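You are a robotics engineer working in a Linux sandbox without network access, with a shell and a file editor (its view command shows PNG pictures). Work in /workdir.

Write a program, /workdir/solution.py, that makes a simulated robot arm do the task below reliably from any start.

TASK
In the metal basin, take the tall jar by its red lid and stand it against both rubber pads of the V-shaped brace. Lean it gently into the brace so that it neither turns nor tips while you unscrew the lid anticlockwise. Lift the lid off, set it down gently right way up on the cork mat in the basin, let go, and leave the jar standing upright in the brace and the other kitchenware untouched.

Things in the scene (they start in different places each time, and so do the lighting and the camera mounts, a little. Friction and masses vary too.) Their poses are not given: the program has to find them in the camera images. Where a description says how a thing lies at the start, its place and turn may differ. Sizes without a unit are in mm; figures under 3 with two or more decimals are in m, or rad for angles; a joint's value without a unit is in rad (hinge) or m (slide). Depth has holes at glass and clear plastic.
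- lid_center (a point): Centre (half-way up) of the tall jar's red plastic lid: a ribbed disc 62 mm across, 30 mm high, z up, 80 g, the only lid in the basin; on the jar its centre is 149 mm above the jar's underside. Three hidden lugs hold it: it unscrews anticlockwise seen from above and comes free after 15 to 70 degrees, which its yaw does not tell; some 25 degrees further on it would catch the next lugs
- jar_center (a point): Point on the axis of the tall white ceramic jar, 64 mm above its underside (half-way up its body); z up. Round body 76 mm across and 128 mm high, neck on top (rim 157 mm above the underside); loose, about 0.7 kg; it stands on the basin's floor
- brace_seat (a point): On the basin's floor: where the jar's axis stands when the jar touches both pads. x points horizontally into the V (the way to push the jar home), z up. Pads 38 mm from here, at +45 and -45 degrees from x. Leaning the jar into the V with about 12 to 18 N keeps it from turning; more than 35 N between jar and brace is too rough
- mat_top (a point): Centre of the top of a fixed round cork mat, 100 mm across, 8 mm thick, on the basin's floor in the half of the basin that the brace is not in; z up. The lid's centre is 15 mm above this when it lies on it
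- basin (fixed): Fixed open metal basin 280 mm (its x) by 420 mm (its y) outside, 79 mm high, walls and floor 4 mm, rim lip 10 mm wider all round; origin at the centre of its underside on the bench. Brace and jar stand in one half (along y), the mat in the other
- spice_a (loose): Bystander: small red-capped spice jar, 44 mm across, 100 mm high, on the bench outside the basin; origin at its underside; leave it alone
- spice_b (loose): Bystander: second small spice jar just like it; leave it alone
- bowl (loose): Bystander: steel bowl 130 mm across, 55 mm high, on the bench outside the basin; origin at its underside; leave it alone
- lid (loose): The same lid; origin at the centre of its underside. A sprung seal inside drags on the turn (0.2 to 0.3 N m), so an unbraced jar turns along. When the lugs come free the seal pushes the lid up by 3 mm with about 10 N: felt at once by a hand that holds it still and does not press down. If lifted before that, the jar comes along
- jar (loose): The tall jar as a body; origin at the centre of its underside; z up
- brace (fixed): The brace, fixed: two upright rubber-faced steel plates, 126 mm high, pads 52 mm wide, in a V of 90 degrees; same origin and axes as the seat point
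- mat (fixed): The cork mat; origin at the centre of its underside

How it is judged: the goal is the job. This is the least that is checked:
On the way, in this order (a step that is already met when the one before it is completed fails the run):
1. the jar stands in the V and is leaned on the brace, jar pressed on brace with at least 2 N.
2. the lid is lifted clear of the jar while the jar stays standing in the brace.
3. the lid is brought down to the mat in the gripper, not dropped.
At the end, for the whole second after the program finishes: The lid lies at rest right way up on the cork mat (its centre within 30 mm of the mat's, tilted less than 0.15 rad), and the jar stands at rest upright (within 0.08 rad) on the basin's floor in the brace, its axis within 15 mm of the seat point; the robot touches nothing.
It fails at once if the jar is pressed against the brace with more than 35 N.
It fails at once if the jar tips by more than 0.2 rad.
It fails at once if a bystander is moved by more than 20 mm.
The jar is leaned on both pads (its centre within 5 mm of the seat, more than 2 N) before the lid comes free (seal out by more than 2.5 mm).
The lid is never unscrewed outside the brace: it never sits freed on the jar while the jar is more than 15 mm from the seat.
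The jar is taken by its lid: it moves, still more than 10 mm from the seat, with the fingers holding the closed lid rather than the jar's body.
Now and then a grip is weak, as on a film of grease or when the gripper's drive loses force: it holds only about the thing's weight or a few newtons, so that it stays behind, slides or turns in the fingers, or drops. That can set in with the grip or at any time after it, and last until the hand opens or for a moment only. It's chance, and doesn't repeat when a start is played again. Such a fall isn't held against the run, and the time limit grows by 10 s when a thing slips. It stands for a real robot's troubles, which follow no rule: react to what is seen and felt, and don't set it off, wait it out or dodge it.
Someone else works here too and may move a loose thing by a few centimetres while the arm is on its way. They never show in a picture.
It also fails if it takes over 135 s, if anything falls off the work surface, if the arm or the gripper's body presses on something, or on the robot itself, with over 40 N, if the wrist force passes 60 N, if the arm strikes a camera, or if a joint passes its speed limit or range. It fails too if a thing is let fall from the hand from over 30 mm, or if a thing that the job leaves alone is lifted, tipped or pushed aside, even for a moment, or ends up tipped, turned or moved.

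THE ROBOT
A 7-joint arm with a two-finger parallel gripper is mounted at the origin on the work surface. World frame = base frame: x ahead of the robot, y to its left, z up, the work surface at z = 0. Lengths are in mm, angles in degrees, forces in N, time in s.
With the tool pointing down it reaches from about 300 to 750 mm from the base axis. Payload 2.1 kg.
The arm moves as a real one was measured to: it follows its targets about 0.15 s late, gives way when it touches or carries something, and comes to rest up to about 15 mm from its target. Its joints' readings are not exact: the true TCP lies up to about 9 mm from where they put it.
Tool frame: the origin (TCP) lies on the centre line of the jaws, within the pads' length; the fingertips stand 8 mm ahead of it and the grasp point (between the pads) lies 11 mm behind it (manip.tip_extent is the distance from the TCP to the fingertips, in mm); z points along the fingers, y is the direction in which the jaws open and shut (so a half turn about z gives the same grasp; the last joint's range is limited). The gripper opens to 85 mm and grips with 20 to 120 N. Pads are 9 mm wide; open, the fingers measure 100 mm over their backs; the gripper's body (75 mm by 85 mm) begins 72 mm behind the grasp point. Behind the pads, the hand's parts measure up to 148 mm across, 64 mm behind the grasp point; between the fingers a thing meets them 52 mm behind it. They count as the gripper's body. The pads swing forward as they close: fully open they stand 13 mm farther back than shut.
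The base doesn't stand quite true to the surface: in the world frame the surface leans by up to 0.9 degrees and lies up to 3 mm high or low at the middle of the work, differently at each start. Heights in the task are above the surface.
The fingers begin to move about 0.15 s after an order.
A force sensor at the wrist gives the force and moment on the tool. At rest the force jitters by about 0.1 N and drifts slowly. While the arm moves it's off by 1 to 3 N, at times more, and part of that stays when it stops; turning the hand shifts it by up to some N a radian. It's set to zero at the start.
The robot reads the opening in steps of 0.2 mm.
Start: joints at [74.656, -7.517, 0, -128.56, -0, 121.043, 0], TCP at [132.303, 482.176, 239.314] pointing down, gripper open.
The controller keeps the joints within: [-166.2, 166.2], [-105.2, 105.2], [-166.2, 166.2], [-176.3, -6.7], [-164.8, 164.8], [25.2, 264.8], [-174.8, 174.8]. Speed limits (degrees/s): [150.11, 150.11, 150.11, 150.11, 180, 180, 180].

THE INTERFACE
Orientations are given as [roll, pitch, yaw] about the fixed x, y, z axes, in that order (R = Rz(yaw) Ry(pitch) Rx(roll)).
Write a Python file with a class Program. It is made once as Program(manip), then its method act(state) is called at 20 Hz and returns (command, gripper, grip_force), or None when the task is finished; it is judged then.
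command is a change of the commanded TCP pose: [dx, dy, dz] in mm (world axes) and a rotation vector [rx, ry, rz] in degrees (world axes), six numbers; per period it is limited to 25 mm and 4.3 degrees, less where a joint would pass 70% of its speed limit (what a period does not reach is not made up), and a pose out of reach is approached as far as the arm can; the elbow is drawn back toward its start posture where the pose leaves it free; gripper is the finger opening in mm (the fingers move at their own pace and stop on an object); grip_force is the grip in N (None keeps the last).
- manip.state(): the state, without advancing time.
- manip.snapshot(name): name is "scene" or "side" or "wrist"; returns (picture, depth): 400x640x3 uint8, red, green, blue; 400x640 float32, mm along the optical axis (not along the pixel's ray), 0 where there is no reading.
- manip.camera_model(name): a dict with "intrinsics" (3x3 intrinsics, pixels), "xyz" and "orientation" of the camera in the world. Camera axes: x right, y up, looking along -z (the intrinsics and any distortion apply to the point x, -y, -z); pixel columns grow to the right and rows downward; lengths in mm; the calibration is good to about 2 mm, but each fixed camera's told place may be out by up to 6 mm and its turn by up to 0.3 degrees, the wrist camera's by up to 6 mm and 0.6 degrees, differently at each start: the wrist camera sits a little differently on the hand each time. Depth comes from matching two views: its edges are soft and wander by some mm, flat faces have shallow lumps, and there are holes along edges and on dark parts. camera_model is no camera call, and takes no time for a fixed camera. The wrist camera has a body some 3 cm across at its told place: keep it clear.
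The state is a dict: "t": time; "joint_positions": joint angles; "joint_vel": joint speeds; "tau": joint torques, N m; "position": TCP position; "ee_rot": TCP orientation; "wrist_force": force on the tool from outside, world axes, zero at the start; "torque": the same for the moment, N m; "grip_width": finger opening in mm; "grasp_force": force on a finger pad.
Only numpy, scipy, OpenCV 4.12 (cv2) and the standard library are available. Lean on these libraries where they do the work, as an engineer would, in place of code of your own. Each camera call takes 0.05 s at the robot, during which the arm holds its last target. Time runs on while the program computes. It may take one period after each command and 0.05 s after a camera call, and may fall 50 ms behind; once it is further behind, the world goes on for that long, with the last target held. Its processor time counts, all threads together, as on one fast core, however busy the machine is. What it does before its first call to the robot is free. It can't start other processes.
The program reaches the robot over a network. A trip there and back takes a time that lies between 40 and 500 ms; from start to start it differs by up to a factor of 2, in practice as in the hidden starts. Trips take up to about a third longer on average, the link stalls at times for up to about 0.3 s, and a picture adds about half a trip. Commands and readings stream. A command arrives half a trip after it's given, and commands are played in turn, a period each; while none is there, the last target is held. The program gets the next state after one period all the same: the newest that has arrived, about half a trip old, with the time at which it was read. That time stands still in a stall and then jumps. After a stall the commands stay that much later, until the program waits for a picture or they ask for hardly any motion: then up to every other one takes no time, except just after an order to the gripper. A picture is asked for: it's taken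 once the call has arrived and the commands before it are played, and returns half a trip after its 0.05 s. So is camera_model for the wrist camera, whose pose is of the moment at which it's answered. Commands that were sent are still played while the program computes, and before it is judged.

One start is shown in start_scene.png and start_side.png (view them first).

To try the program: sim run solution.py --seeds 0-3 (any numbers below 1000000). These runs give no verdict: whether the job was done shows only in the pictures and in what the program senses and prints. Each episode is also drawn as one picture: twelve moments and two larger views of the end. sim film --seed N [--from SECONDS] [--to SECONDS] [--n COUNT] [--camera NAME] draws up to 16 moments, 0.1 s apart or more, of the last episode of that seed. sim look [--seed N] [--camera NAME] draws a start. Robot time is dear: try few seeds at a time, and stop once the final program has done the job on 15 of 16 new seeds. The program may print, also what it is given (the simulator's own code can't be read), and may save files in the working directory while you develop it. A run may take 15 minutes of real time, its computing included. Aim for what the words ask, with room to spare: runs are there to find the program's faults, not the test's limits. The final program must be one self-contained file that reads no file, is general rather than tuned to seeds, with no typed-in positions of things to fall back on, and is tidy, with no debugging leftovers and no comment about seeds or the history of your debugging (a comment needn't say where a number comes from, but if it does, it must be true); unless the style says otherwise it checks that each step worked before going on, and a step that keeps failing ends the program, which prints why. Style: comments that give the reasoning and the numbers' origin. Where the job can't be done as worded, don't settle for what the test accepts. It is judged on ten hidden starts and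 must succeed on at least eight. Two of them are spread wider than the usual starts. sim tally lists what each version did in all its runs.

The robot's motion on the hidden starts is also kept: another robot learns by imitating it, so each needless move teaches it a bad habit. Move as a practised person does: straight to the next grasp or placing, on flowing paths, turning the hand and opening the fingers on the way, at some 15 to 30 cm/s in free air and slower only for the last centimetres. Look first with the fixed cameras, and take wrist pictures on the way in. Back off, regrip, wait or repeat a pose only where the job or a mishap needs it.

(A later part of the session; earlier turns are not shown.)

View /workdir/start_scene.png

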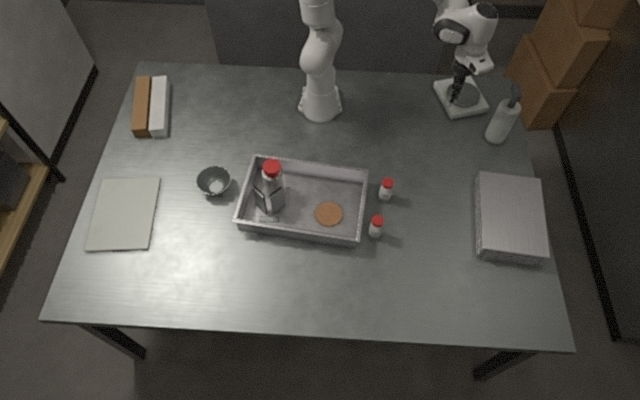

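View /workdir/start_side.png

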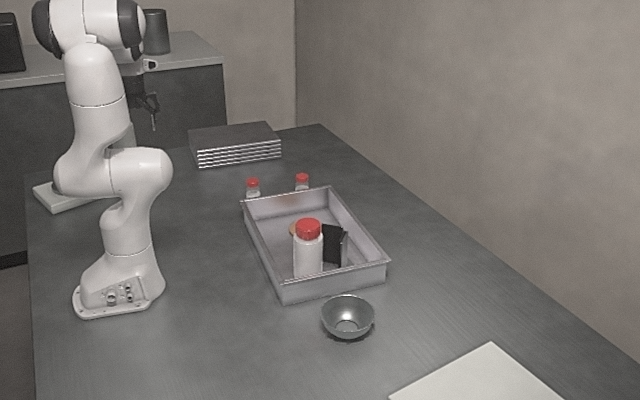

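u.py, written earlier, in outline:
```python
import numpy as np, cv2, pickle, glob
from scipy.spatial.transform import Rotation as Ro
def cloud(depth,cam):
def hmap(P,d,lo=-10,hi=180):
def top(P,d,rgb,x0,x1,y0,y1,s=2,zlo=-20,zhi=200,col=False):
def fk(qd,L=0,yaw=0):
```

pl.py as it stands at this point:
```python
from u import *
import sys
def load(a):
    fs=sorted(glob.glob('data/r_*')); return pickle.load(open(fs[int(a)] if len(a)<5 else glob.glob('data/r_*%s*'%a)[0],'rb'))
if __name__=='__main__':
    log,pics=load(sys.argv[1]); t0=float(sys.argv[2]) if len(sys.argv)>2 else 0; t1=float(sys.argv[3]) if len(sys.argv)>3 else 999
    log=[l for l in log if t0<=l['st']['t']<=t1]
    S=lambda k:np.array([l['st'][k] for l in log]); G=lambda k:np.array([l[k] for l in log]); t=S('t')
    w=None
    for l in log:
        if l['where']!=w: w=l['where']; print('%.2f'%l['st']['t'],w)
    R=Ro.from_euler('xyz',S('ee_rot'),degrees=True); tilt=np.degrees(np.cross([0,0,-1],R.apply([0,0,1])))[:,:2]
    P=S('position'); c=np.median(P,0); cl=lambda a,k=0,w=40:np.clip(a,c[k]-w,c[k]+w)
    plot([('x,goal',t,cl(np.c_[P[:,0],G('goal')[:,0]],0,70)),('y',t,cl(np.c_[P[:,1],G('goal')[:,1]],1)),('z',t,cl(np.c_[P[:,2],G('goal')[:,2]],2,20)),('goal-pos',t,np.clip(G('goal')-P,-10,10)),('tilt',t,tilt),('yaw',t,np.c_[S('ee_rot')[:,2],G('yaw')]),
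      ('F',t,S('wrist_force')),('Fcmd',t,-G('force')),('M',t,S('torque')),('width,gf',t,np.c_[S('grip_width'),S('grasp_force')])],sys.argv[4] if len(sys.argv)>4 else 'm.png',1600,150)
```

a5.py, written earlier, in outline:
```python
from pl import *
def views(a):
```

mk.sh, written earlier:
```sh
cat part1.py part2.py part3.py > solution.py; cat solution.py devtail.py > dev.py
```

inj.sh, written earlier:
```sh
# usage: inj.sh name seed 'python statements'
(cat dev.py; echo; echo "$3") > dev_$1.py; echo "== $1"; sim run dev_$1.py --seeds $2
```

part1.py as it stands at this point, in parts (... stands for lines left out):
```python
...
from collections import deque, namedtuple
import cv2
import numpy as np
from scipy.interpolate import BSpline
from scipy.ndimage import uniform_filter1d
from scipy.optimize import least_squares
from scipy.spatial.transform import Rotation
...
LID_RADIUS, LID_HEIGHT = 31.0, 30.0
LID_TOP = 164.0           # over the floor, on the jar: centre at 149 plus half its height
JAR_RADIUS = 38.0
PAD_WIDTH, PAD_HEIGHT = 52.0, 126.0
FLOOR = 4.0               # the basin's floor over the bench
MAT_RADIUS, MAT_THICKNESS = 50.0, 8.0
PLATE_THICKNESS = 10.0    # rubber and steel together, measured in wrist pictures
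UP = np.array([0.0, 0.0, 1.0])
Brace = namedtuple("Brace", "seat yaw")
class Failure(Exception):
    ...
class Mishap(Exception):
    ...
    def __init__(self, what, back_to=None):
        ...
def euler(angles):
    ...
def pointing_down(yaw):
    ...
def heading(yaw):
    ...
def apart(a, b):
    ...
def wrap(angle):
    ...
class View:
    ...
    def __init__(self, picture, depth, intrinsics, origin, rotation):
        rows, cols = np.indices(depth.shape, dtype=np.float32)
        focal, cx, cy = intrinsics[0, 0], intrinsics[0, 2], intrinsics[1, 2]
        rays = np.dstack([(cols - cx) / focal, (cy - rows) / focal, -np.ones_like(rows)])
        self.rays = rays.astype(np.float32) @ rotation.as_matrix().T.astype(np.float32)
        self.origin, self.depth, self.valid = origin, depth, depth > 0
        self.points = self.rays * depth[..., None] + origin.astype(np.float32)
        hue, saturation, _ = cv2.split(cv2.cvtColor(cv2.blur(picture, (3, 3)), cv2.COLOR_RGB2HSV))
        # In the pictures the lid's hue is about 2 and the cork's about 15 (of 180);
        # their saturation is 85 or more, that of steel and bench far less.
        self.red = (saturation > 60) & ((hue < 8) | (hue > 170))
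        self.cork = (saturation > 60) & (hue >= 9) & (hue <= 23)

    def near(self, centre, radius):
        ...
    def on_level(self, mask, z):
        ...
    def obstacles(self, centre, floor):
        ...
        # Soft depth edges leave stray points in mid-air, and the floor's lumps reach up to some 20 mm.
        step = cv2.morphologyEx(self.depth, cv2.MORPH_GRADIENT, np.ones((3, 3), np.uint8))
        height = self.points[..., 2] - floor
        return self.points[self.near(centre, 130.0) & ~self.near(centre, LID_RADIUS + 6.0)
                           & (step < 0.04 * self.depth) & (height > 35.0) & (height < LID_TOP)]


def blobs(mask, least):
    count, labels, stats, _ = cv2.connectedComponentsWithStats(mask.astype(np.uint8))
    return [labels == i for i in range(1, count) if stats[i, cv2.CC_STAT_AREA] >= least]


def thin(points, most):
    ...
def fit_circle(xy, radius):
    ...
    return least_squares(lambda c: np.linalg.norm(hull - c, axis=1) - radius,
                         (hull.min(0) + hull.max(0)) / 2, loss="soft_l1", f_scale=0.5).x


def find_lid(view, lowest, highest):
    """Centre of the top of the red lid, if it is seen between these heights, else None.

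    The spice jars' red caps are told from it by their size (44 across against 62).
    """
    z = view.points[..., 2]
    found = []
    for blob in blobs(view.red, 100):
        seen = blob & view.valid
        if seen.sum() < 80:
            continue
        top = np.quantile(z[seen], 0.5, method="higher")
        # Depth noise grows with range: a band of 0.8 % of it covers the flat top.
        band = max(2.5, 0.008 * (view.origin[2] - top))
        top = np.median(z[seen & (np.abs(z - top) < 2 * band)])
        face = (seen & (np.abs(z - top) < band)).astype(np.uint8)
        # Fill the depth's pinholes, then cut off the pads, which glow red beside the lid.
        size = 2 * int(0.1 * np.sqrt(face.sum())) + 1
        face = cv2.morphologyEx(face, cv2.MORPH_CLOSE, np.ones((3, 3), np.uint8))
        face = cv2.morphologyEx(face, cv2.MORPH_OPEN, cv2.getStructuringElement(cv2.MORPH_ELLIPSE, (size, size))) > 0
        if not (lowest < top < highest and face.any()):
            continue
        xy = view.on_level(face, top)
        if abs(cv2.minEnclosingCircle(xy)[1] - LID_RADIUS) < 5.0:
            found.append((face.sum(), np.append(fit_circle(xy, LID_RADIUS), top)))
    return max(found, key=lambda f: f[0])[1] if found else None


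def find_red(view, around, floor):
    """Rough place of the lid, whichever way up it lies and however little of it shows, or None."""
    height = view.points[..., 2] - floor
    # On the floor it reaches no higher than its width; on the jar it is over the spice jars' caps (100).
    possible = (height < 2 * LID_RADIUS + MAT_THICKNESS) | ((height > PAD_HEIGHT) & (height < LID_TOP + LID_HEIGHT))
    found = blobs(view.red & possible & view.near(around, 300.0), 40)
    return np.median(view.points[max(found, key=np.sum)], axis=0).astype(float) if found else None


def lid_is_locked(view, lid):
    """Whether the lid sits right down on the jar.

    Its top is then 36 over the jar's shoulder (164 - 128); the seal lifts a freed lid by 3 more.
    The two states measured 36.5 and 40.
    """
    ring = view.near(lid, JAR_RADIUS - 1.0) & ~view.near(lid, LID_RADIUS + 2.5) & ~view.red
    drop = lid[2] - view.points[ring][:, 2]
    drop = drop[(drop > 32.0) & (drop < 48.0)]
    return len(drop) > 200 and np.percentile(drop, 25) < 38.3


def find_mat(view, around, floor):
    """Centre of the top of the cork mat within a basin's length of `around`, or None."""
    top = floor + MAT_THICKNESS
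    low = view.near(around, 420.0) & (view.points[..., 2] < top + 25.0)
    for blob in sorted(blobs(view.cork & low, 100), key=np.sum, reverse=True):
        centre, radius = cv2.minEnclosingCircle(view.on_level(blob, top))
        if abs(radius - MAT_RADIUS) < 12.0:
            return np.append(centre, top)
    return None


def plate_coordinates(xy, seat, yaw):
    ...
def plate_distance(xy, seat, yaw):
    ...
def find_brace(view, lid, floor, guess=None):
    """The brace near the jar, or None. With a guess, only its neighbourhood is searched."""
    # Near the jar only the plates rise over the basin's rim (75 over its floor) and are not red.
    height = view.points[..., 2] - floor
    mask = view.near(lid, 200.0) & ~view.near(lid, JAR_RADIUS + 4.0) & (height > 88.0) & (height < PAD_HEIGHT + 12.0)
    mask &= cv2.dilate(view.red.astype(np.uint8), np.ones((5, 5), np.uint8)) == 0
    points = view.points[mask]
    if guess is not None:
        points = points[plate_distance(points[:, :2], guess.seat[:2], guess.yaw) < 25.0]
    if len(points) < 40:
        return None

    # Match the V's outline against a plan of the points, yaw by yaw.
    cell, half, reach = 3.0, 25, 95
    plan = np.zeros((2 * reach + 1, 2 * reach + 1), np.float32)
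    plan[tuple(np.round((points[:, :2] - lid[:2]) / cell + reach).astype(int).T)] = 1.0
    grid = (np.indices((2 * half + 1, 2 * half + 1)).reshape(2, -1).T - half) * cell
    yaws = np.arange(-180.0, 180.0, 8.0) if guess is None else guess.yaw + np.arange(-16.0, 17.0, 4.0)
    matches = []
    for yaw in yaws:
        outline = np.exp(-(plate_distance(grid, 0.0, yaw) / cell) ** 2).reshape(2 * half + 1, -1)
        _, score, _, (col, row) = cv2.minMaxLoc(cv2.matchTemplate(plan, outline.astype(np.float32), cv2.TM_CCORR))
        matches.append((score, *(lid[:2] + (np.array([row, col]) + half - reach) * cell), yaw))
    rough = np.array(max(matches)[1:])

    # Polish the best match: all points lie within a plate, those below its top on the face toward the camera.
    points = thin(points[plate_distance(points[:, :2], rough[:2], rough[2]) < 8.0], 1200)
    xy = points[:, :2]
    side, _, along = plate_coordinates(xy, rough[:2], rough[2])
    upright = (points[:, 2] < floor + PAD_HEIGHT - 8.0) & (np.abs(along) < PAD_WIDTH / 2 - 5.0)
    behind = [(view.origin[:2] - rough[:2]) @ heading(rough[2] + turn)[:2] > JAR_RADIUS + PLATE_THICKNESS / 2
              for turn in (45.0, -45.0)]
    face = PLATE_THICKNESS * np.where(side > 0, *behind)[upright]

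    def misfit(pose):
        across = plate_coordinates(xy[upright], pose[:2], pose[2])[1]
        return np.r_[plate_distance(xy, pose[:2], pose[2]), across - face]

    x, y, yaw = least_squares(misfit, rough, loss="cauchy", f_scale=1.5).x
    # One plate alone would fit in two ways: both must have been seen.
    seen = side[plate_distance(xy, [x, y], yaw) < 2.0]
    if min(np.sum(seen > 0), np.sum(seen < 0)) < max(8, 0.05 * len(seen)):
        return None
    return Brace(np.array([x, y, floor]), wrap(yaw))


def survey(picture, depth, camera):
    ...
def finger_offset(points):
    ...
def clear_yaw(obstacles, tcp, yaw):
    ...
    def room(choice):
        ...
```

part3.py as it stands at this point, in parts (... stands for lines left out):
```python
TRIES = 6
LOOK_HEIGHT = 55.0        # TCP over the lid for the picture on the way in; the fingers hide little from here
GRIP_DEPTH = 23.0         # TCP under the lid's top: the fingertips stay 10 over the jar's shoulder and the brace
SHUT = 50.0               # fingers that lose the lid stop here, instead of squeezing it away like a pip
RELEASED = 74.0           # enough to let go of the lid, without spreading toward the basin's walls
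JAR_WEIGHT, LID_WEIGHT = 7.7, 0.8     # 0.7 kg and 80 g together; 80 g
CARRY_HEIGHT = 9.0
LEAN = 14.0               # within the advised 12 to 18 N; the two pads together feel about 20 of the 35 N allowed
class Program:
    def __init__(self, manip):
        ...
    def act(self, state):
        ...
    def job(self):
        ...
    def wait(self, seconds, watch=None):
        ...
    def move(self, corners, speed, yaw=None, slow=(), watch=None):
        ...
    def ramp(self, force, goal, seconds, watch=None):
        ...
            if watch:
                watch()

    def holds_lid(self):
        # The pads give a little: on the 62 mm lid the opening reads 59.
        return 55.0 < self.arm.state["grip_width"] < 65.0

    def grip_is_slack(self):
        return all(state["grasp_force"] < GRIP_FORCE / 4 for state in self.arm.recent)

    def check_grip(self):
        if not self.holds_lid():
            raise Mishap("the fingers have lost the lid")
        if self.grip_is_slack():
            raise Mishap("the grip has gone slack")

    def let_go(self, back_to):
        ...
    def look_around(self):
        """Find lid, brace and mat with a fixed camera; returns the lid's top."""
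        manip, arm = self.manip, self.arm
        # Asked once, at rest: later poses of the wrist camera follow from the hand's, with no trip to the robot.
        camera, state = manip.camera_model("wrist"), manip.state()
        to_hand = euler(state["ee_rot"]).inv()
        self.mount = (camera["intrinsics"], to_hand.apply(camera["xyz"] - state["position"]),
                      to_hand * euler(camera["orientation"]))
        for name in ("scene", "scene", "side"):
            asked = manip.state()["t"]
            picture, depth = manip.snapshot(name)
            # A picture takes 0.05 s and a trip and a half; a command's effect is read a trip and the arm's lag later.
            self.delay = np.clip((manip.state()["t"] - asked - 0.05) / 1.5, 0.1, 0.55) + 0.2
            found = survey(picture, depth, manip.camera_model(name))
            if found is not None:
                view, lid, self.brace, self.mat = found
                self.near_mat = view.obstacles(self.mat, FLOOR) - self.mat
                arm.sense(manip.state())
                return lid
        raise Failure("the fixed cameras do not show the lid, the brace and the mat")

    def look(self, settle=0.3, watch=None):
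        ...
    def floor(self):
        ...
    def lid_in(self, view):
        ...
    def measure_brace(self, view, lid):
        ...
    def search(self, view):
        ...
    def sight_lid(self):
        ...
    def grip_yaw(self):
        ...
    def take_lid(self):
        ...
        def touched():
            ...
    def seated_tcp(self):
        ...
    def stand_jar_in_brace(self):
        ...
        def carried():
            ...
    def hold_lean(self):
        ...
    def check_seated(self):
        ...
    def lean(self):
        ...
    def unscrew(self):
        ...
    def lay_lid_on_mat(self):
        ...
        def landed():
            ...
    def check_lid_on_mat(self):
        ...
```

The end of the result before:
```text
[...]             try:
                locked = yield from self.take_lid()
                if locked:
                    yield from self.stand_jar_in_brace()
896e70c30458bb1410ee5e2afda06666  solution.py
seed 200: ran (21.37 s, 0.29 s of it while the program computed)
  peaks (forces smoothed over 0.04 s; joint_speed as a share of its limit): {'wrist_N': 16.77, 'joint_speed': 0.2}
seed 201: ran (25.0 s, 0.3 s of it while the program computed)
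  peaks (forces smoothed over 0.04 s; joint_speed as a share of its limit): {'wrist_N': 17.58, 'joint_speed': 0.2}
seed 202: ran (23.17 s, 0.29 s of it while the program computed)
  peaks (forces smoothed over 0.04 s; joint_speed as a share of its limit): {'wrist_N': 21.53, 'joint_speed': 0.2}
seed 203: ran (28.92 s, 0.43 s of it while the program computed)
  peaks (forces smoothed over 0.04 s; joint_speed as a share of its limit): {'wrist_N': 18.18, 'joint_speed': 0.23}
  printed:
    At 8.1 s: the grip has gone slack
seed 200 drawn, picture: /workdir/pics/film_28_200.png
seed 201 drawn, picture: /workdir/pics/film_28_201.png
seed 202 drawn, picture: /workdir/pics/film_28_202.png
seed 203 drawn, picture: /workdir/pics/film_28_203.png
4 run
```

```bash
cd /workdir; cat > ends.py <<'E'
import cv2,glob,sys,numpy as np
ims=[]
for s in sys.argv[1:]:
    f=max(glob.glob('pics/film_*_%s.png'%s),key=lambda f:int(f.split('_')[1])); im=cv2.imread(f)[675:]
    a=cv2.resize(im[:,:600],(400,300)); b=cv2.resize(im[130:370,760:1080],(400,300),interpolation=cv2.INTER_CUBIC)
    ims.append(cv2.putText(np.hstack([a,b]),s,(300,25),0,.8,(0,255,255),2))
cv2.imwrite('m.png',np.vstack([np.hstack(ims[i:i+2]) for i in range(0,len(ims),2)]))
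E
sim run solution.py --seeds 204-207 | grep -v drawn; python3 ends.py 200 201 202 203 204 205 206 207
```

View /workdir/m.png

```text
seed 204: ran (22.78 s, 0.3 s of it while the program computed)
  peaks (forces smoothed over 0.04 s; joint_speed as a share of its limit): {'wrist_N': 18.08, 'joint_speed': 0.16}
seed 205: ran (22.75 s, 0.33 s of it while the program computed)
  peaks (forces smoothed over 0.04 s; joint_speed as a share of its limit): {'wrist_N': 18.57, 'joint_speed': 0.21}
seed 206: ran (3.2 s, 0.06 s of it while the program computed)
  peaks (forces smoothed over 0.04 s; joint_speed as a share of its limit): {'wrist_N': 0.03, 'joint_speed': 0.0}
  printed:
    Stopped: the fixed cameras do not show the lid, the brace and the mat
seed 207: ran (29.81 s, 0.47 s of it while the program computed)
  peaks (forces smoothed over 0.04 s; joint_speed as a share of its limit): {'wrist_N': 17.93, 'joint_speed': 0.18}
  printed:
    At 14.2 s: the jar comes up with the lid
4 run
Traceback (most recent call last):
  File "/workdir/ends.py", line 4, in <module>
    f=max(glob.glob('pics/film_*_%s.png'%s),key=lambda f:int(f.split('_')[1])); im=cv2.imread(f)[675:]
ValueError: max() iterable argument is empty
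```

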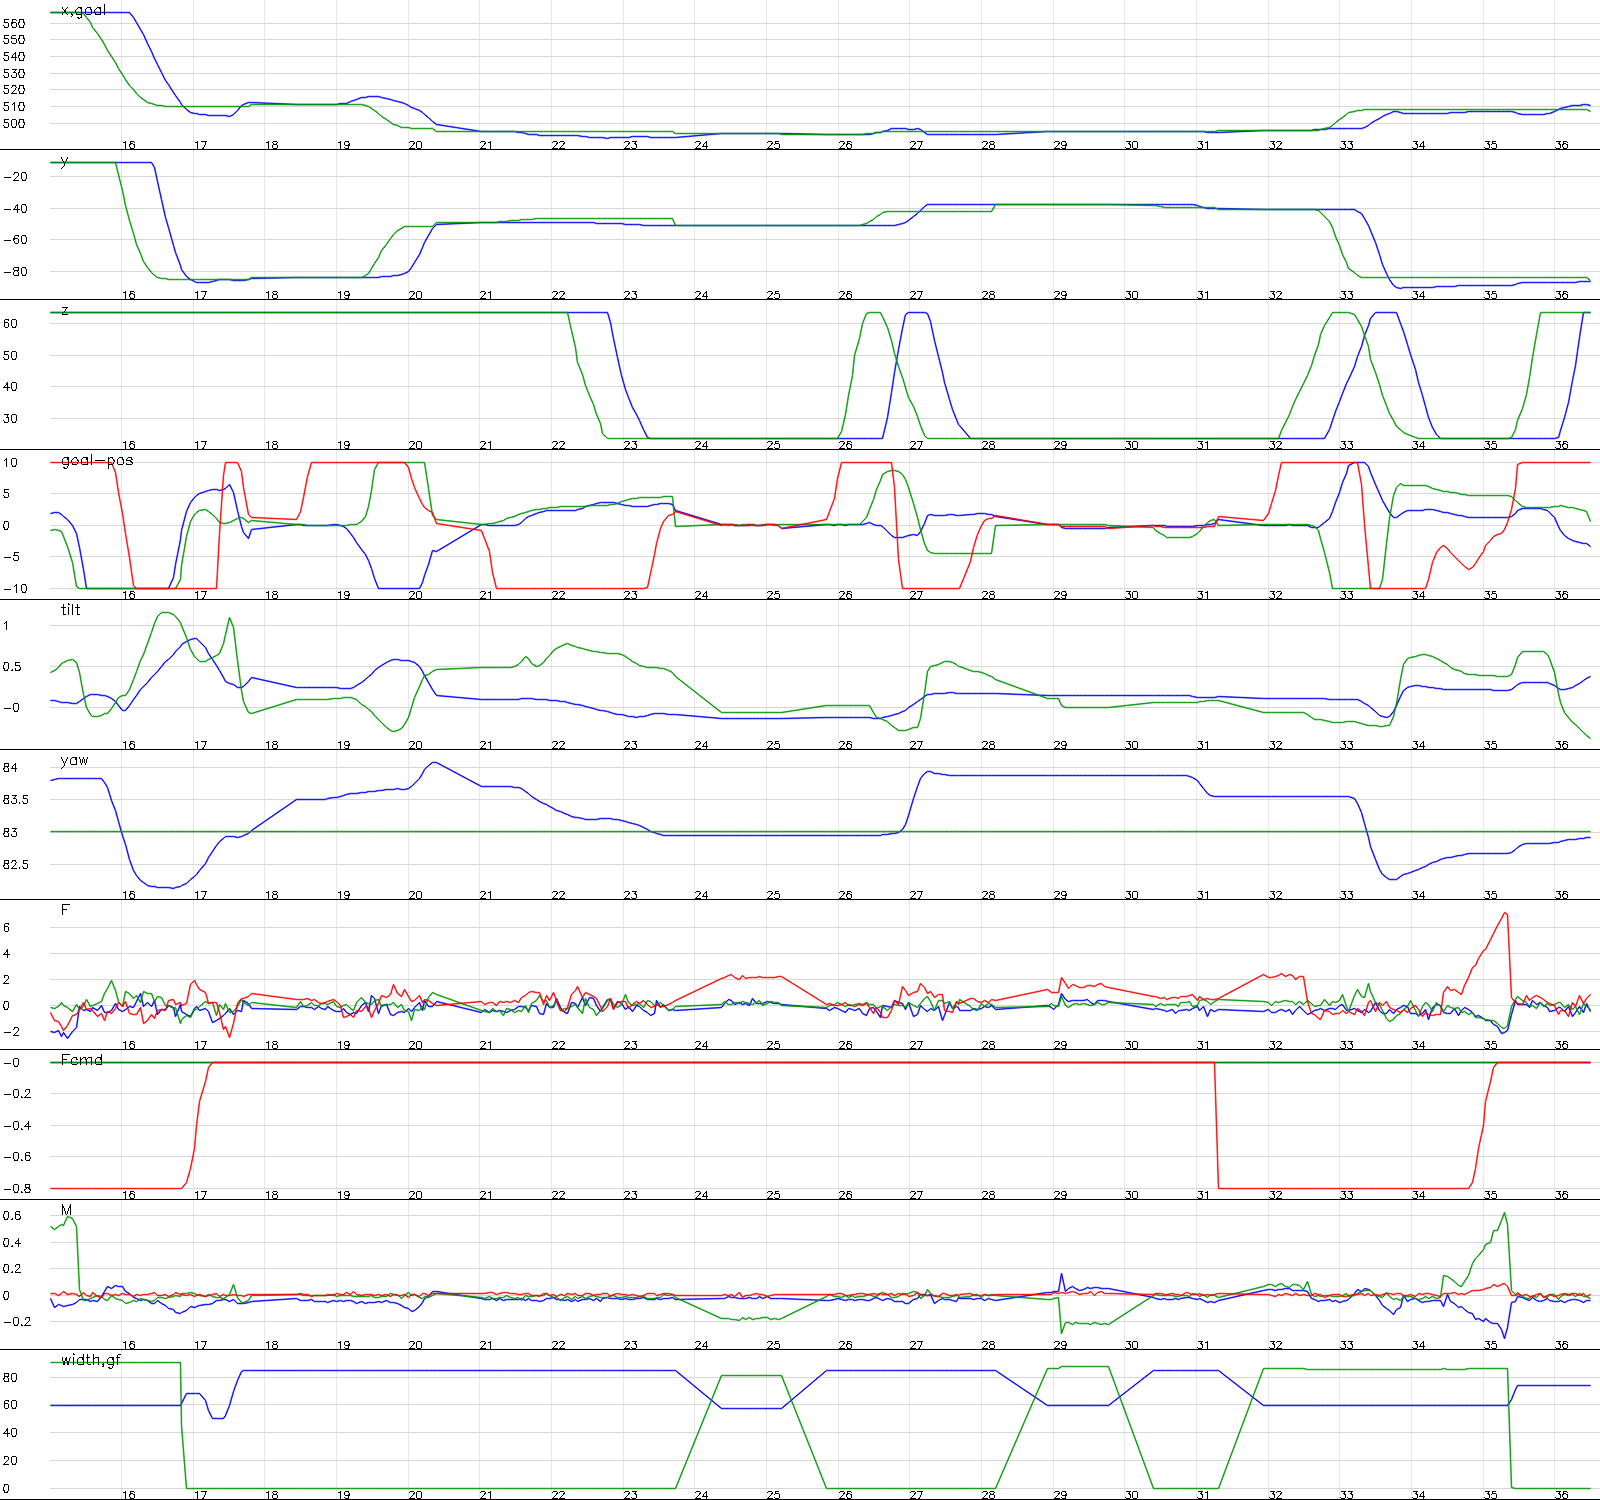

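```bash
cd /workdir; cat > probe2.py <<'E'
import pickle, time
class Program:
    def __init__(s, m):
        d={n:(m.snapshot(n), m.camera_model(n)) for n in ('scene','side')}
        f='/workdir/data/s_%d.pkl'%time.time_ns(); pickle.dump(d,open(f,'wb')); print(f[-14:-4])
    def act(s, st): return None
E
sim run probe2.py --seeds 206 | grep -v peaks; sim run probe2.py --seeds 300-323 >/dev/null
sh inj.sh plain 207 "JARCHECK=False"; sh inj.sh plain 202 "JARCHECK=False"
cat > t2.py <<'E'
from u import *
exec(open('part1.py').read())
np.set_printoptions(precision=0,suppress=True,linewidth=200)
for f in sorted(glob.glob('data/s_*')):
    d=pickle.load(open(f,'rb')); o=[]
    for n in ('scene','side'):
        (rgb,dep),cam=d[n]; S=survey(rgb,dep,cam)
        if S is None:
            v=View(rgb,dep,cam['intrinsics'],cam['xyz'],euler(cam['orientation'])); l=find_lid(v,120,220)
            o.append('NONE lid=%s'%l+('' if l is None else ' brace=%s mat=%s'%(find_brace(v,l,l[2]-164) is not None,find_mat(v,l,l[2]-164))))
        else: o.append('%s %s %.0f %s'%(S[1],S[2].seat[:2],S[2].yaw,S[3][:2]))
    print(f[-14:-4],*o,sep=' | ')
E
python3 t2.py
```

```text
seed 206: ran (2.33 s)
  printed:
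    2855805926
1 run
== plain
seed 207: ran (21.64 s, 0.34 s of it while the program computed)
  peaks (forces smoothed over 0.04 s; joint_speed as a share of its limit): {'wrist_N': 18.01, 'joint_speed': 0.18}
  printed:
    lean min/med/peak 11.6 13.1 17.2 turn 51 tcp-seat [1.95 3.47] [-1.6   0.45]
    t 20.1 lid-mat [ 1.1   0.44 29.29] delay 0.42 brace [658.87 193.99   7.51] -10 mat [624.18 -13.71  15.51] inhand [ 0.19  0.25 21.1 ]
    /workdir/data/r_1799215691671621730.pkl
seed 207 drawn, picture: /workdir/pics/film_58_207.png
1 run
== plain
seed 202: ran (23.62 s, 0.33 s of it while the program computed)
  peaks (forces smoothed over 0.04 s; joint_speed as a share of its limit): {'wrist_N': 18.01, 'joint_speed': 0.2}
  printed:
    lean min/med/peak 13.8 14.8 18.0 turn 46 tcp-seat [1.93 2.72] [-0.51 -0.16]
    t 22.0 lid-mat [-1.54 -4.35 30.6 ] delay 0.56 brace [497.48  -0.97   1.98] 16 mat [528.85 208.59   9.98] inhand [ 0.11  0.85 22.36]
    /workdir/data/r_1799215728460030548.pkl
seed 202 drawn, picture: /workdir/pics/film_59_202.png
1 run
2855805926 | NONE lid=[ 445. -146.  159.] brace=True mat=None | NONE lid=[ 445. -159.  163.] brace=True mat=None
7142470641 | [459. -88. 165.] [499. -82.] 12 [574. 120.] | NONE lid=[448. -89. 168.] brace=True mat=None
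7297107061 | [511. 170. 165.] [548. 153.] -17 [511. -74.] | NONE lid=None
7353490518 | [587. -55. 161.] [642. -28.] 13 [656. 169.] | NONE lid=None
7497160459 | [495. 216. 165.] [536. 201.] 5 [482. -17.] | NONE lid=None
1655877852 | NONE lid=None | NONE lid=None
1709670658 | [ 433. -261.  161.] [ 489. -257.] -18 [535. -27.] | NONE lid=[ 408. -264.  167.] brace=True mat=None
1769624525 | [ 429. -190.  162.] [ 482. -172.] 2 [520.  46.] | [ 404. -223.  163.] [ 473. -195.] -0 [508.  18.]
2011322930 | [578.  36. 166.] [624.  69.] 27 [ 613. -144.] | NONE lid=None
6125251655 | [622.  75. 163.] [664.  63.] -11 [ 668. -158.] | NONE lid=None
6335749693 | [ 517. -132.  164.] [ 565. -117.] 13 [588. 106.] | [ 516. -130.  162.] [ 640. -106.] 169 [585.  99.]
6450195466 | [554.   4. 165.] [616.  -2.] -14 [642. 234.] | NONE lid=None
6489810463 | [ 590. -161.  163.] [ 629. -149.] 11 [649.  55.] | [ 565. -170.  163.] [ 625. -153.] 8 [629.  46.]
0366929572 | [467.  77. 164.] [525.  81.] -6 [ 477. -111.] | NONE lid=None
0637062596 | [572.   7. 162.] [628.  -7.] 7 [ 566. -210.] | NONE lid=None
0951530847 | [ 485. -170.  163.] [ 528. -188.] -4 [534.  19.] | [ 471. -182.  167.] [ 525. -194.] -10 [524.  18.]
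0955617387 | [483. 271. 164.] [519. 292.] 15 [484.  65.] | NONE lid=None
4769704720 | [463.  99. 165.] [526. 103.] 18 [ 500. -114.] | NONE lid=None
5344671846 | [ 603. -115.  167.] [ 645. -106.] 3 [679. 107.] | [ 603. -131.  163.] [ 654. -101.] -41 [680. 101.]
5360281415 | [ 580. -229.  165.] [ 640. -240.] -2 [633. -36.] | [ 564. -232.  161.] [ 633. -235.] -10 [620. -44.]
5436100970 | [496. 177. 163.] [555. 160.] -11 [504. -50.] | [479. 177. 167.] [549. 163.] -12 [500. -45.]
9343205487 | [515. 112. 165.] [550. 136.] 17 [529. -63.] | NONE lid=None
9801240310 | [453.   4. 167.] [495. -10.] -2 [ 450. -206.] | NONE lid=None
0040745826 | [ 452. -124.  163.] [ 496. -130.] -10 [528.  92.] | NONE lid=[ 445. -130.  158.] brace=True mat=None
0112095401 | [586.  19. 163.] [636.  41.] 25 [660. 265.] | NONE lid=None
```

```bash
cd /workdir; ls pics | grep 207; cat > t3.py <<'E'
from u import *
exec(open('part1.py').read())
np.set_printoptions(precision=1,suppress=True,linewidth=200)
rows=[]
for a in ('2855805926','1655877852'):
    d=pickle.load(open(glob.glob('data/s_*%s*'%a)[0],'rb')); (rgb,dep),cam=d['scene']
    v=View(rgb,dep,cam['intrinsics'],cam['xyz'],euler(cam['orientation'])); m=np.zeros_like(rgb); m[v.red]=(0,0,255); m[v.cork]=(0,200,255)
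    z=lambda i:cv2.resize(i[130:280,200:440],None,fx=2.6,fy=2.6,interpolation=cv2.INTER_NEAREST)
    rows.append(np.hstack([z(rgb[...,::-1]),z(m),z(hmap(v.points,dep))]))
    hsv=cv2.cvtColor(cv2.blur(rgb,(3,3)),cv2.COLOR_RGB2HSV)
    for nm,mask in (('red',v.red),('cork',v.cork)):
      for b in blobs(mask&v.near([550,0],400),30): print(nm,b.sum(),np.median(v.points[b],0),np.median(hsv[b],0),np.percentile(v.points[b][:,2],[10,30,50,70,90]),cv2.minEnclosingCircle(v.on_level(b,np.median(v.points[b][:,2])))[1])
cv2.imwrite('m.png',np.vstack(rows))
E
python3 t3.py; python3 pl.py 91671621730 8 17 m1.png >/dev/null
```

View /workdir/m.png

View /workdir/m1.png

```text
film_32_207.png
film_58_207.png
red 183 [ 447.6 -149.9  159. ] [  4.  69. 168.] [150.7 156.8 159.  161.2 164.3] 32.08095932006836
red 62 [430.8 272.6  85.6] [ 3.  83.5 92. ] [78.8 82.4 85.6 88.6 90.9] 18.48809242248535
red 74 [557.7 276.   89.1] [  2.  100.5 115.5] [82.7 86.6 89.1 91.3 94.7] 18.148502349853516
cork 161 [550.1  80.7   4.3] [ 18.  63. 108.] [0.5 3.  4.3 6.1 8.8] 35.51293182373047
red 292 [449.8  63.6 172.2] [  1.  140.  156.5] [152.2 165.6 172.2 174.8 177.7] 40.441650390625
red 112 [379.3 210.5 101.5] [  1.  112.5 148. ] [ 40.2  88.3 101.5 106.7 111.4] 27.077661514282227
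red 113 [528.3 234.3 102.1] [  1. 115. 154.] [ 67.2  95.8 102.1 107.4 110.1] 25.55876350402832
cork 501 [ 485.6 -173.9   15.7] [ 13. 102. 150.] [10.6 14.  15.7 17.9 20.5] 51.53567123413086
```

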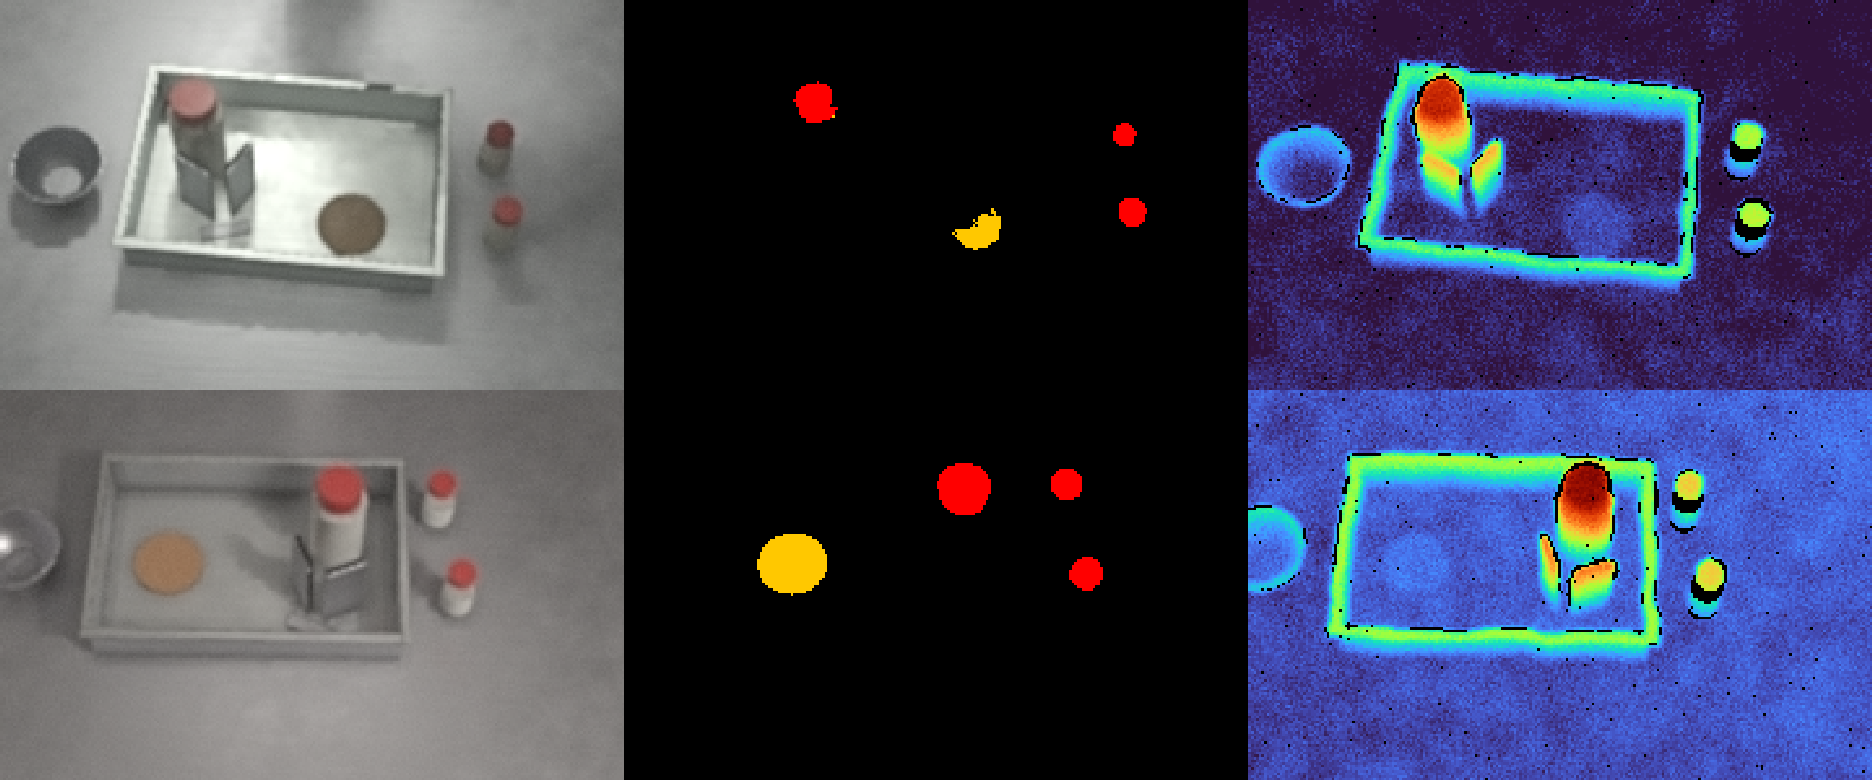

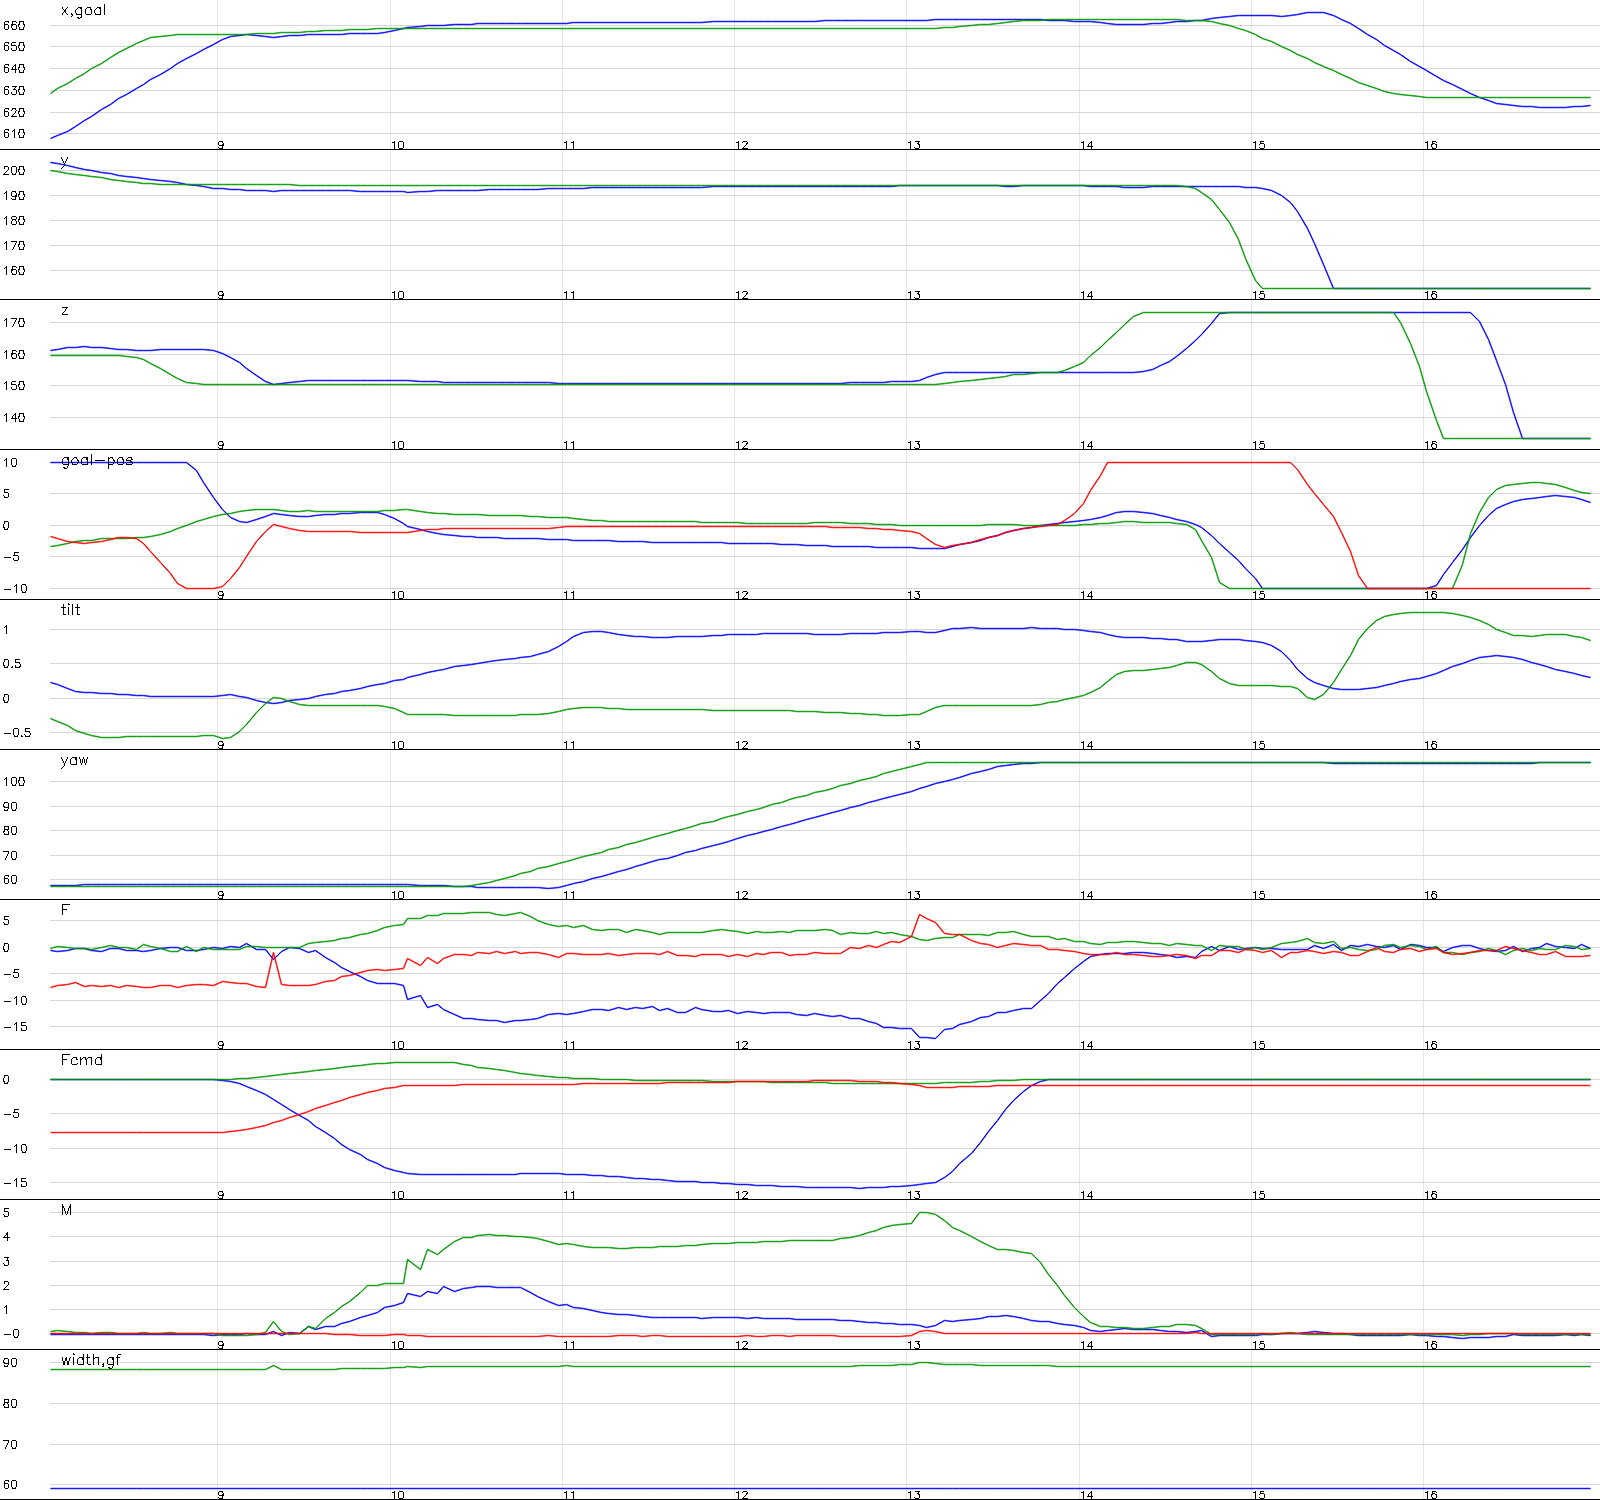

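```bash
cd /workdir; python3 - <<'E'
def sub(s,a,b):
    assert s.count(a)==1,(s.count(a),a); return s.replace(a,b)
s=open('part1.py').read()
a=s.index("        hue, saturation, _ ="); b=s.index("    def near(")
s=s[:a]+'''        self.focal = focal
        # Most of any picture is grey bench and steel: take the light's tint out with it.
        grey = np.median(picture[::4, ::4].reshape(-1, 3), axis=0) + 1.0
        balanced = cv2.transform(cv2.blur(picture, (3, 3)), np.diag(grey.mean() / grey))
        hue, self.saturation, value = cv2.split(cv2.cvtColor(balanced, cv2.COLOR_RGB2HSV))
        # The lid's hue is about 2 and the cork's about 15 (of 180). Their saturation is about 100,
        # but glare was seen to wash it out to 60. In dark pixels both are mere noise.
        coloured = (self.saturation > 35) & (value > 35)
        self.red = coloured & ((hue <= 8) | (hue > 168))
        self.cork = coloured & (hue > 8) & (hue < 26)

    def blobs(self, mask, least):
        """The patches of a colour mask, each without the paler fringe of blur and reflections around it."""
        count, labels, stats, _ = cv2.connectedComponentsWithStats(mask.astype(np.uint8))
        patches = [labels == i for i in range(1, count) if stats[i, cv2.CC_STAT_AREA] >= least]
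        return [patch & (self.saturation > 0.55 * np.percentile(self.saturation[patch], 75)) for patch in patches]

'''+s[b:]
a=s.index("def blobs(mask"); b=s.index("def thin(")
s=s[:a]+s[b:]
s=sub(s,"for blob in blobs(view.red, 100):","for blob in view.blobs(view.red, 100):")
s=sub(s,"found = blobs(view.red & possible","found = view.blobs(view.red & possible")
s=sub(s,"sorted(blobs(view.cork & low, 100)","sorted(view.blobs(view.cork & low, 100)")
s=sub(s,'''    The spice jars' red caps are told from it by their size (44 across against 62).''','''    The spice jars' red caps are lower than the lid on its jar, and smaller (44 across against 62).''')
s=sub(s,'''        if abs(cv2.minEnclosingCircle(xy)[1] - LID_RADIUS) < 5.0:
''','''        pixel = (view.origin[2] - top) / view.focal
        if abs(cv2.minEnclosingCircle(xy)[1] - LID_RADIUS) < 4.0 + 2.5 * pixel:
''')
s=sub(s," & ~view.near(lid, LID_RADIUS + 2.5) & ~view.red\n"," & ~view.near(lid, LID_RADIUS + 2.5)\n")
s=sub(s,"if abs(radius - MAT_RADIUS) < 12.0:","if abs(radius - MAT_RADIUS) < 15.0:")
s=sub(s,'''    mask &= cv2.dilate(view.red.astype(np.uint8), np.ones((5, 5), np.uint8)) == 0
''','''    for cap in view.blobs(view.red, 40):
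        mask &= cv2.dilate(cap.astype(np.uint8), np.ones((5, 5), np.uint8)) == 0
''')
open('part1.py','w').write(s)
s=open('part3.py').read()
s=sub(s,'''    def grip_is_slack(self):
        return all(state["grasp_force"] < GRIP_FORCE / 4 for state in self.arm.recent)

''','')
s=sub(s,'''        if self.grip_is_slack():
''','''        # Even a moment's slack lets the lid shift in the fingers, with a jolt that feels like the seal's.
        if self.arm.state["grasp_force"] < GRIP_FORCE / 2:
''')
s=sub(s,'''        for name in ("scene", "scene", "side"):
            asked = manip.state()["t"]
            picture, depth = manip.snapshot(name)
''','''        # Only the scene camera looks down steeply enough to show both plates and the whole mat.
        for _ in range(3):
            asked = manip.state()["t"]
            picture, depth = manip.snapshot("scene")
''')
s=sub(s,"found = survey(picture, depth, manip.camera_model(name))",'found = survey(picture, depth, manip.camera_model("scene"))')
s=sub(s,"the fixed cameras do not show the lid, the brace and the mat","the scene camera does not show the lid, the brace and the mat")
s=sub(s,"with a fixed camera; returns","with the scene camera; returns")
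open('part3.py','w').write(s)
E
sh mk.sh
cat > t4.py <<'E'
from a5 import *
import time
np.set_printoptions(precision=0,suppress=True,linewidth=200)
SC=[pickle.load(open(f,'rb'))['scene'] for f in sorted(glob.glob('data/s_*'))]
for f in sorted(glob.glob('data/r_*')):
    pics=load(f[-14:-4])[1]; sc=[p for p in pics if p[1]=='scene']; SC.append(([p for p in sc if p[0]=='pic'][0][2],[p for p in sc if p[0]=='model'][0][2]))
print(len(SC)); base=[]
for name,fn in (('plain',lambda i:i),('veil 25%',lambda i:i*.75+60),('dark',lambda i:i*.55),('warm',lambda i:i*[1.12,1,.85]),('cold',lambda i:i*[.88,1,1.12]),('bright',lambda i:i*1.4)):
    bad=[];dev=[];t=time.time()
    for k,((rgb,dep),cam) in enumerate(SC):
        S=survey(np.clip(fn(rgb.astype(float)),0,255).astype(np.uint8),dep,cam)
        r=None if S is None else np.r_[S[1][:2],S[2].seat[:2],S[2].yaw,S[3][:2]]
        if name=='plain':
            base.append(r)
            if S:
                v,lid,b,mat=S; h=v.points[...,2]-4; P=v.points[v.near(b.seat,70)&(h>88)&(h<138)&~v.near(lid,42)][:,:2]; P=P[plate_distance(P,b.seat[:2],b.yaw)<2]; sd=plate_coordinates(P,b.seat[:2],b.yaw)[0]
                az=np.degrees(np.arctan2(*(cam['xyz']-b.seat)[1::-1])); print('(%d: %d,%d)'%(b.yaw-az,(sd>0).sum(),(sd<0).sum()),end=' ')
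        if r is None: bad.append(k)
        elif base[k] is not None: dev.append(np.abs(r-base[k]))
    print('\n',name,'fail',bad,'maxdev',np.max(dev,0),'%.3f s'%((time.time()-t)/len(SC)))
np.set_printoptions(precision=1)
for f in sorted(glob.glob('data/r_*')):
    log,S,V=views(f[-14:-4]); o=[]
    for v in V:
        l=find_lid(v,20,200); o.append('-' if l is None else '%s%d'%('L' if l[2]>130 and lid_is_locked(v,l) else 'f',l[2]))
    l=find_lid(V[0],120,200); l2=find_lid(V[1],120,200); b=find_brace(V[0],l,l[2]-164,S[2]); b2=l2 is not None and find_brace(V[1],l2,l2[2]-164,b)
    print(f[-14:-4],*o,b.seat[:2]-S[2].seat[:2],b2 and b2.seat[:2]-b.seat[:2],[find_mat(v,S[3],b.seat[2]) is not None for v in V[2:4]])
E
python3 t4.py
```

```text
47
(1: 67,77) (4: 67,75) (-7: 81,63) (6: 78,82) (16: 61,77) (-20: 81,45) (-35: 90,18) (-10: 74,65) (27: 52,75) (-5: 77,64) (-1: 72,84) (-19: 80,59) (-5: 73,70) (-4: 67,76) (0: 70,71) (-19: 85,49) (33: 41,95) (22: 51,91) (-8: 83,78) (-24: 82,57) (-3: 87,69) (23: 48,88) (-6: 77,67) (-20: 83,56) (19: 51,85) (-17: 91,49) (-35: 85,34) (-9: 84,67) (0: 70,80) (24: 60,99) (-21: 82,62) (-29: 81,49) (-23: 88,54) (0: 74,74) (4: 73,86) (-7: 85,66) (-23: 81,53) (-36: 88,31) (-12: 76,66) (29: 48,106) (-7: 72,61) (9: 66,82) (5: 73,71) (-16: 80,63) (7: 87,71) (3: 80,84) (16: 60,74) 
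 plain fail [] maxdev [0. 0. 0. 0. 0. 0. 0.] 0.064 s

 veil 25% fail [0] maxdev [4. 7. 0. 1. 3. 4. 1.] 0.064 s

 dark fail [] maxdev [4. 6. 0. 0. 2. 2. 1.] 0.061 s

 warm fail [] maxdev [0. 4. 0. 0. 2. 1. 1.] 0.062 s

 cold fail [] maxdev [0. 2. 0. 0. 2. 4. 4.] 0.064 s

 bright fail [] maxdev [2. 4. 0. 0. 1. 2. 3.] 0.062 s
6337802006 L173 L168 L170 f173 f173 - f42 f42 [ 3.6 -8.3] [-2.7  1.3] [True, False]
0845248907 L167 L166 L167 f170 f170 - f42 f43 [  5.6 -20.1] [-1.6  1. ] [False, True]
4932446816 L170 L170 f46 [ 16.2 -10.1] [-0.7  0.6] [True]
7533652701 L167 L167 f40 [  4.  -12.1] [-1.7  1.7] [True]
5883165157 L171 L171 f43 - [16.  -7.3] [-1.7  0.2] [True, False]
7700648298 L171 L171 f46 - [ 14.  -10.3] [-2.   1.1] [True, False]
9556852548 L171 L170 f43 f40 [  0.5 -11.6] [-3.3  0.7] [True, True]
0209102279 L168 L167 f38 - [ 8.8 -1.5] [-2.5 -0.9] [True, True]
9977067545 L168 L168 f42 - [-1.5 -1.9] [-1.6  0.6] [True, False]
1012355003 L169 L168 f39 f34 [  5.9 -15.1] [-8.9  5.9] [True, True]
7095867764 L169 L168 L168 L168 L168 L168 f42 f39 [ -0.5 -14.7] [-0.9  1.3] [False, False]
5204230548 L165 L165 L166 L165 L165 L165 L165 L165 - - L166 L166 f40 - [10.8 -5.8] [-2.   2.7] [False, False]
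2741564165 L168 L168 L168 L168 L173 f173 f42 - [ 3.  -9.3] [-1.6  1.9] [False, False]
7547515260 L169 L169 - - - - - [ 6.  -5.1] [-0.9  0.9] [True, True]
6038195944 L169 L169 L169 f44 f44 f44 f44 f44 f44 f44 f44 f44 f44 f44 f44 f44 f44 - [  8.9 -10.9] [-0.4  1.5] [False, True]
7574105121 L167 L167 f37 f37 f38 f37 f37 f37 f37 f38 [ 8.8 -7.9] [-3.1  0.3] [True, True]
6627026443 L173 L172 f47 [  6.7 -15. ] [-0.9  2. ] [True]
0582296121 L169 L169 L169 L169 L169 L169 f40 - [ 2.9 -6.4] [-3.1 -1.2] [False, False]
2114163903 L170 L170 L171 L171 f47 f44 [  3.1 -12.7] [-1.3  0. ] [True, False]
2043072867 L170 L170 L171 L171 f42 - [ 14.  -11.8] [-1.3  3. ] [False, False]
1671621730 L171 L171 f44 [17.3 -5.1] [-1.6  2.2] [True]
8460030548 L166 L165 f40 [ 4.6 -2.5] [-0.7  1.7] [True]
```

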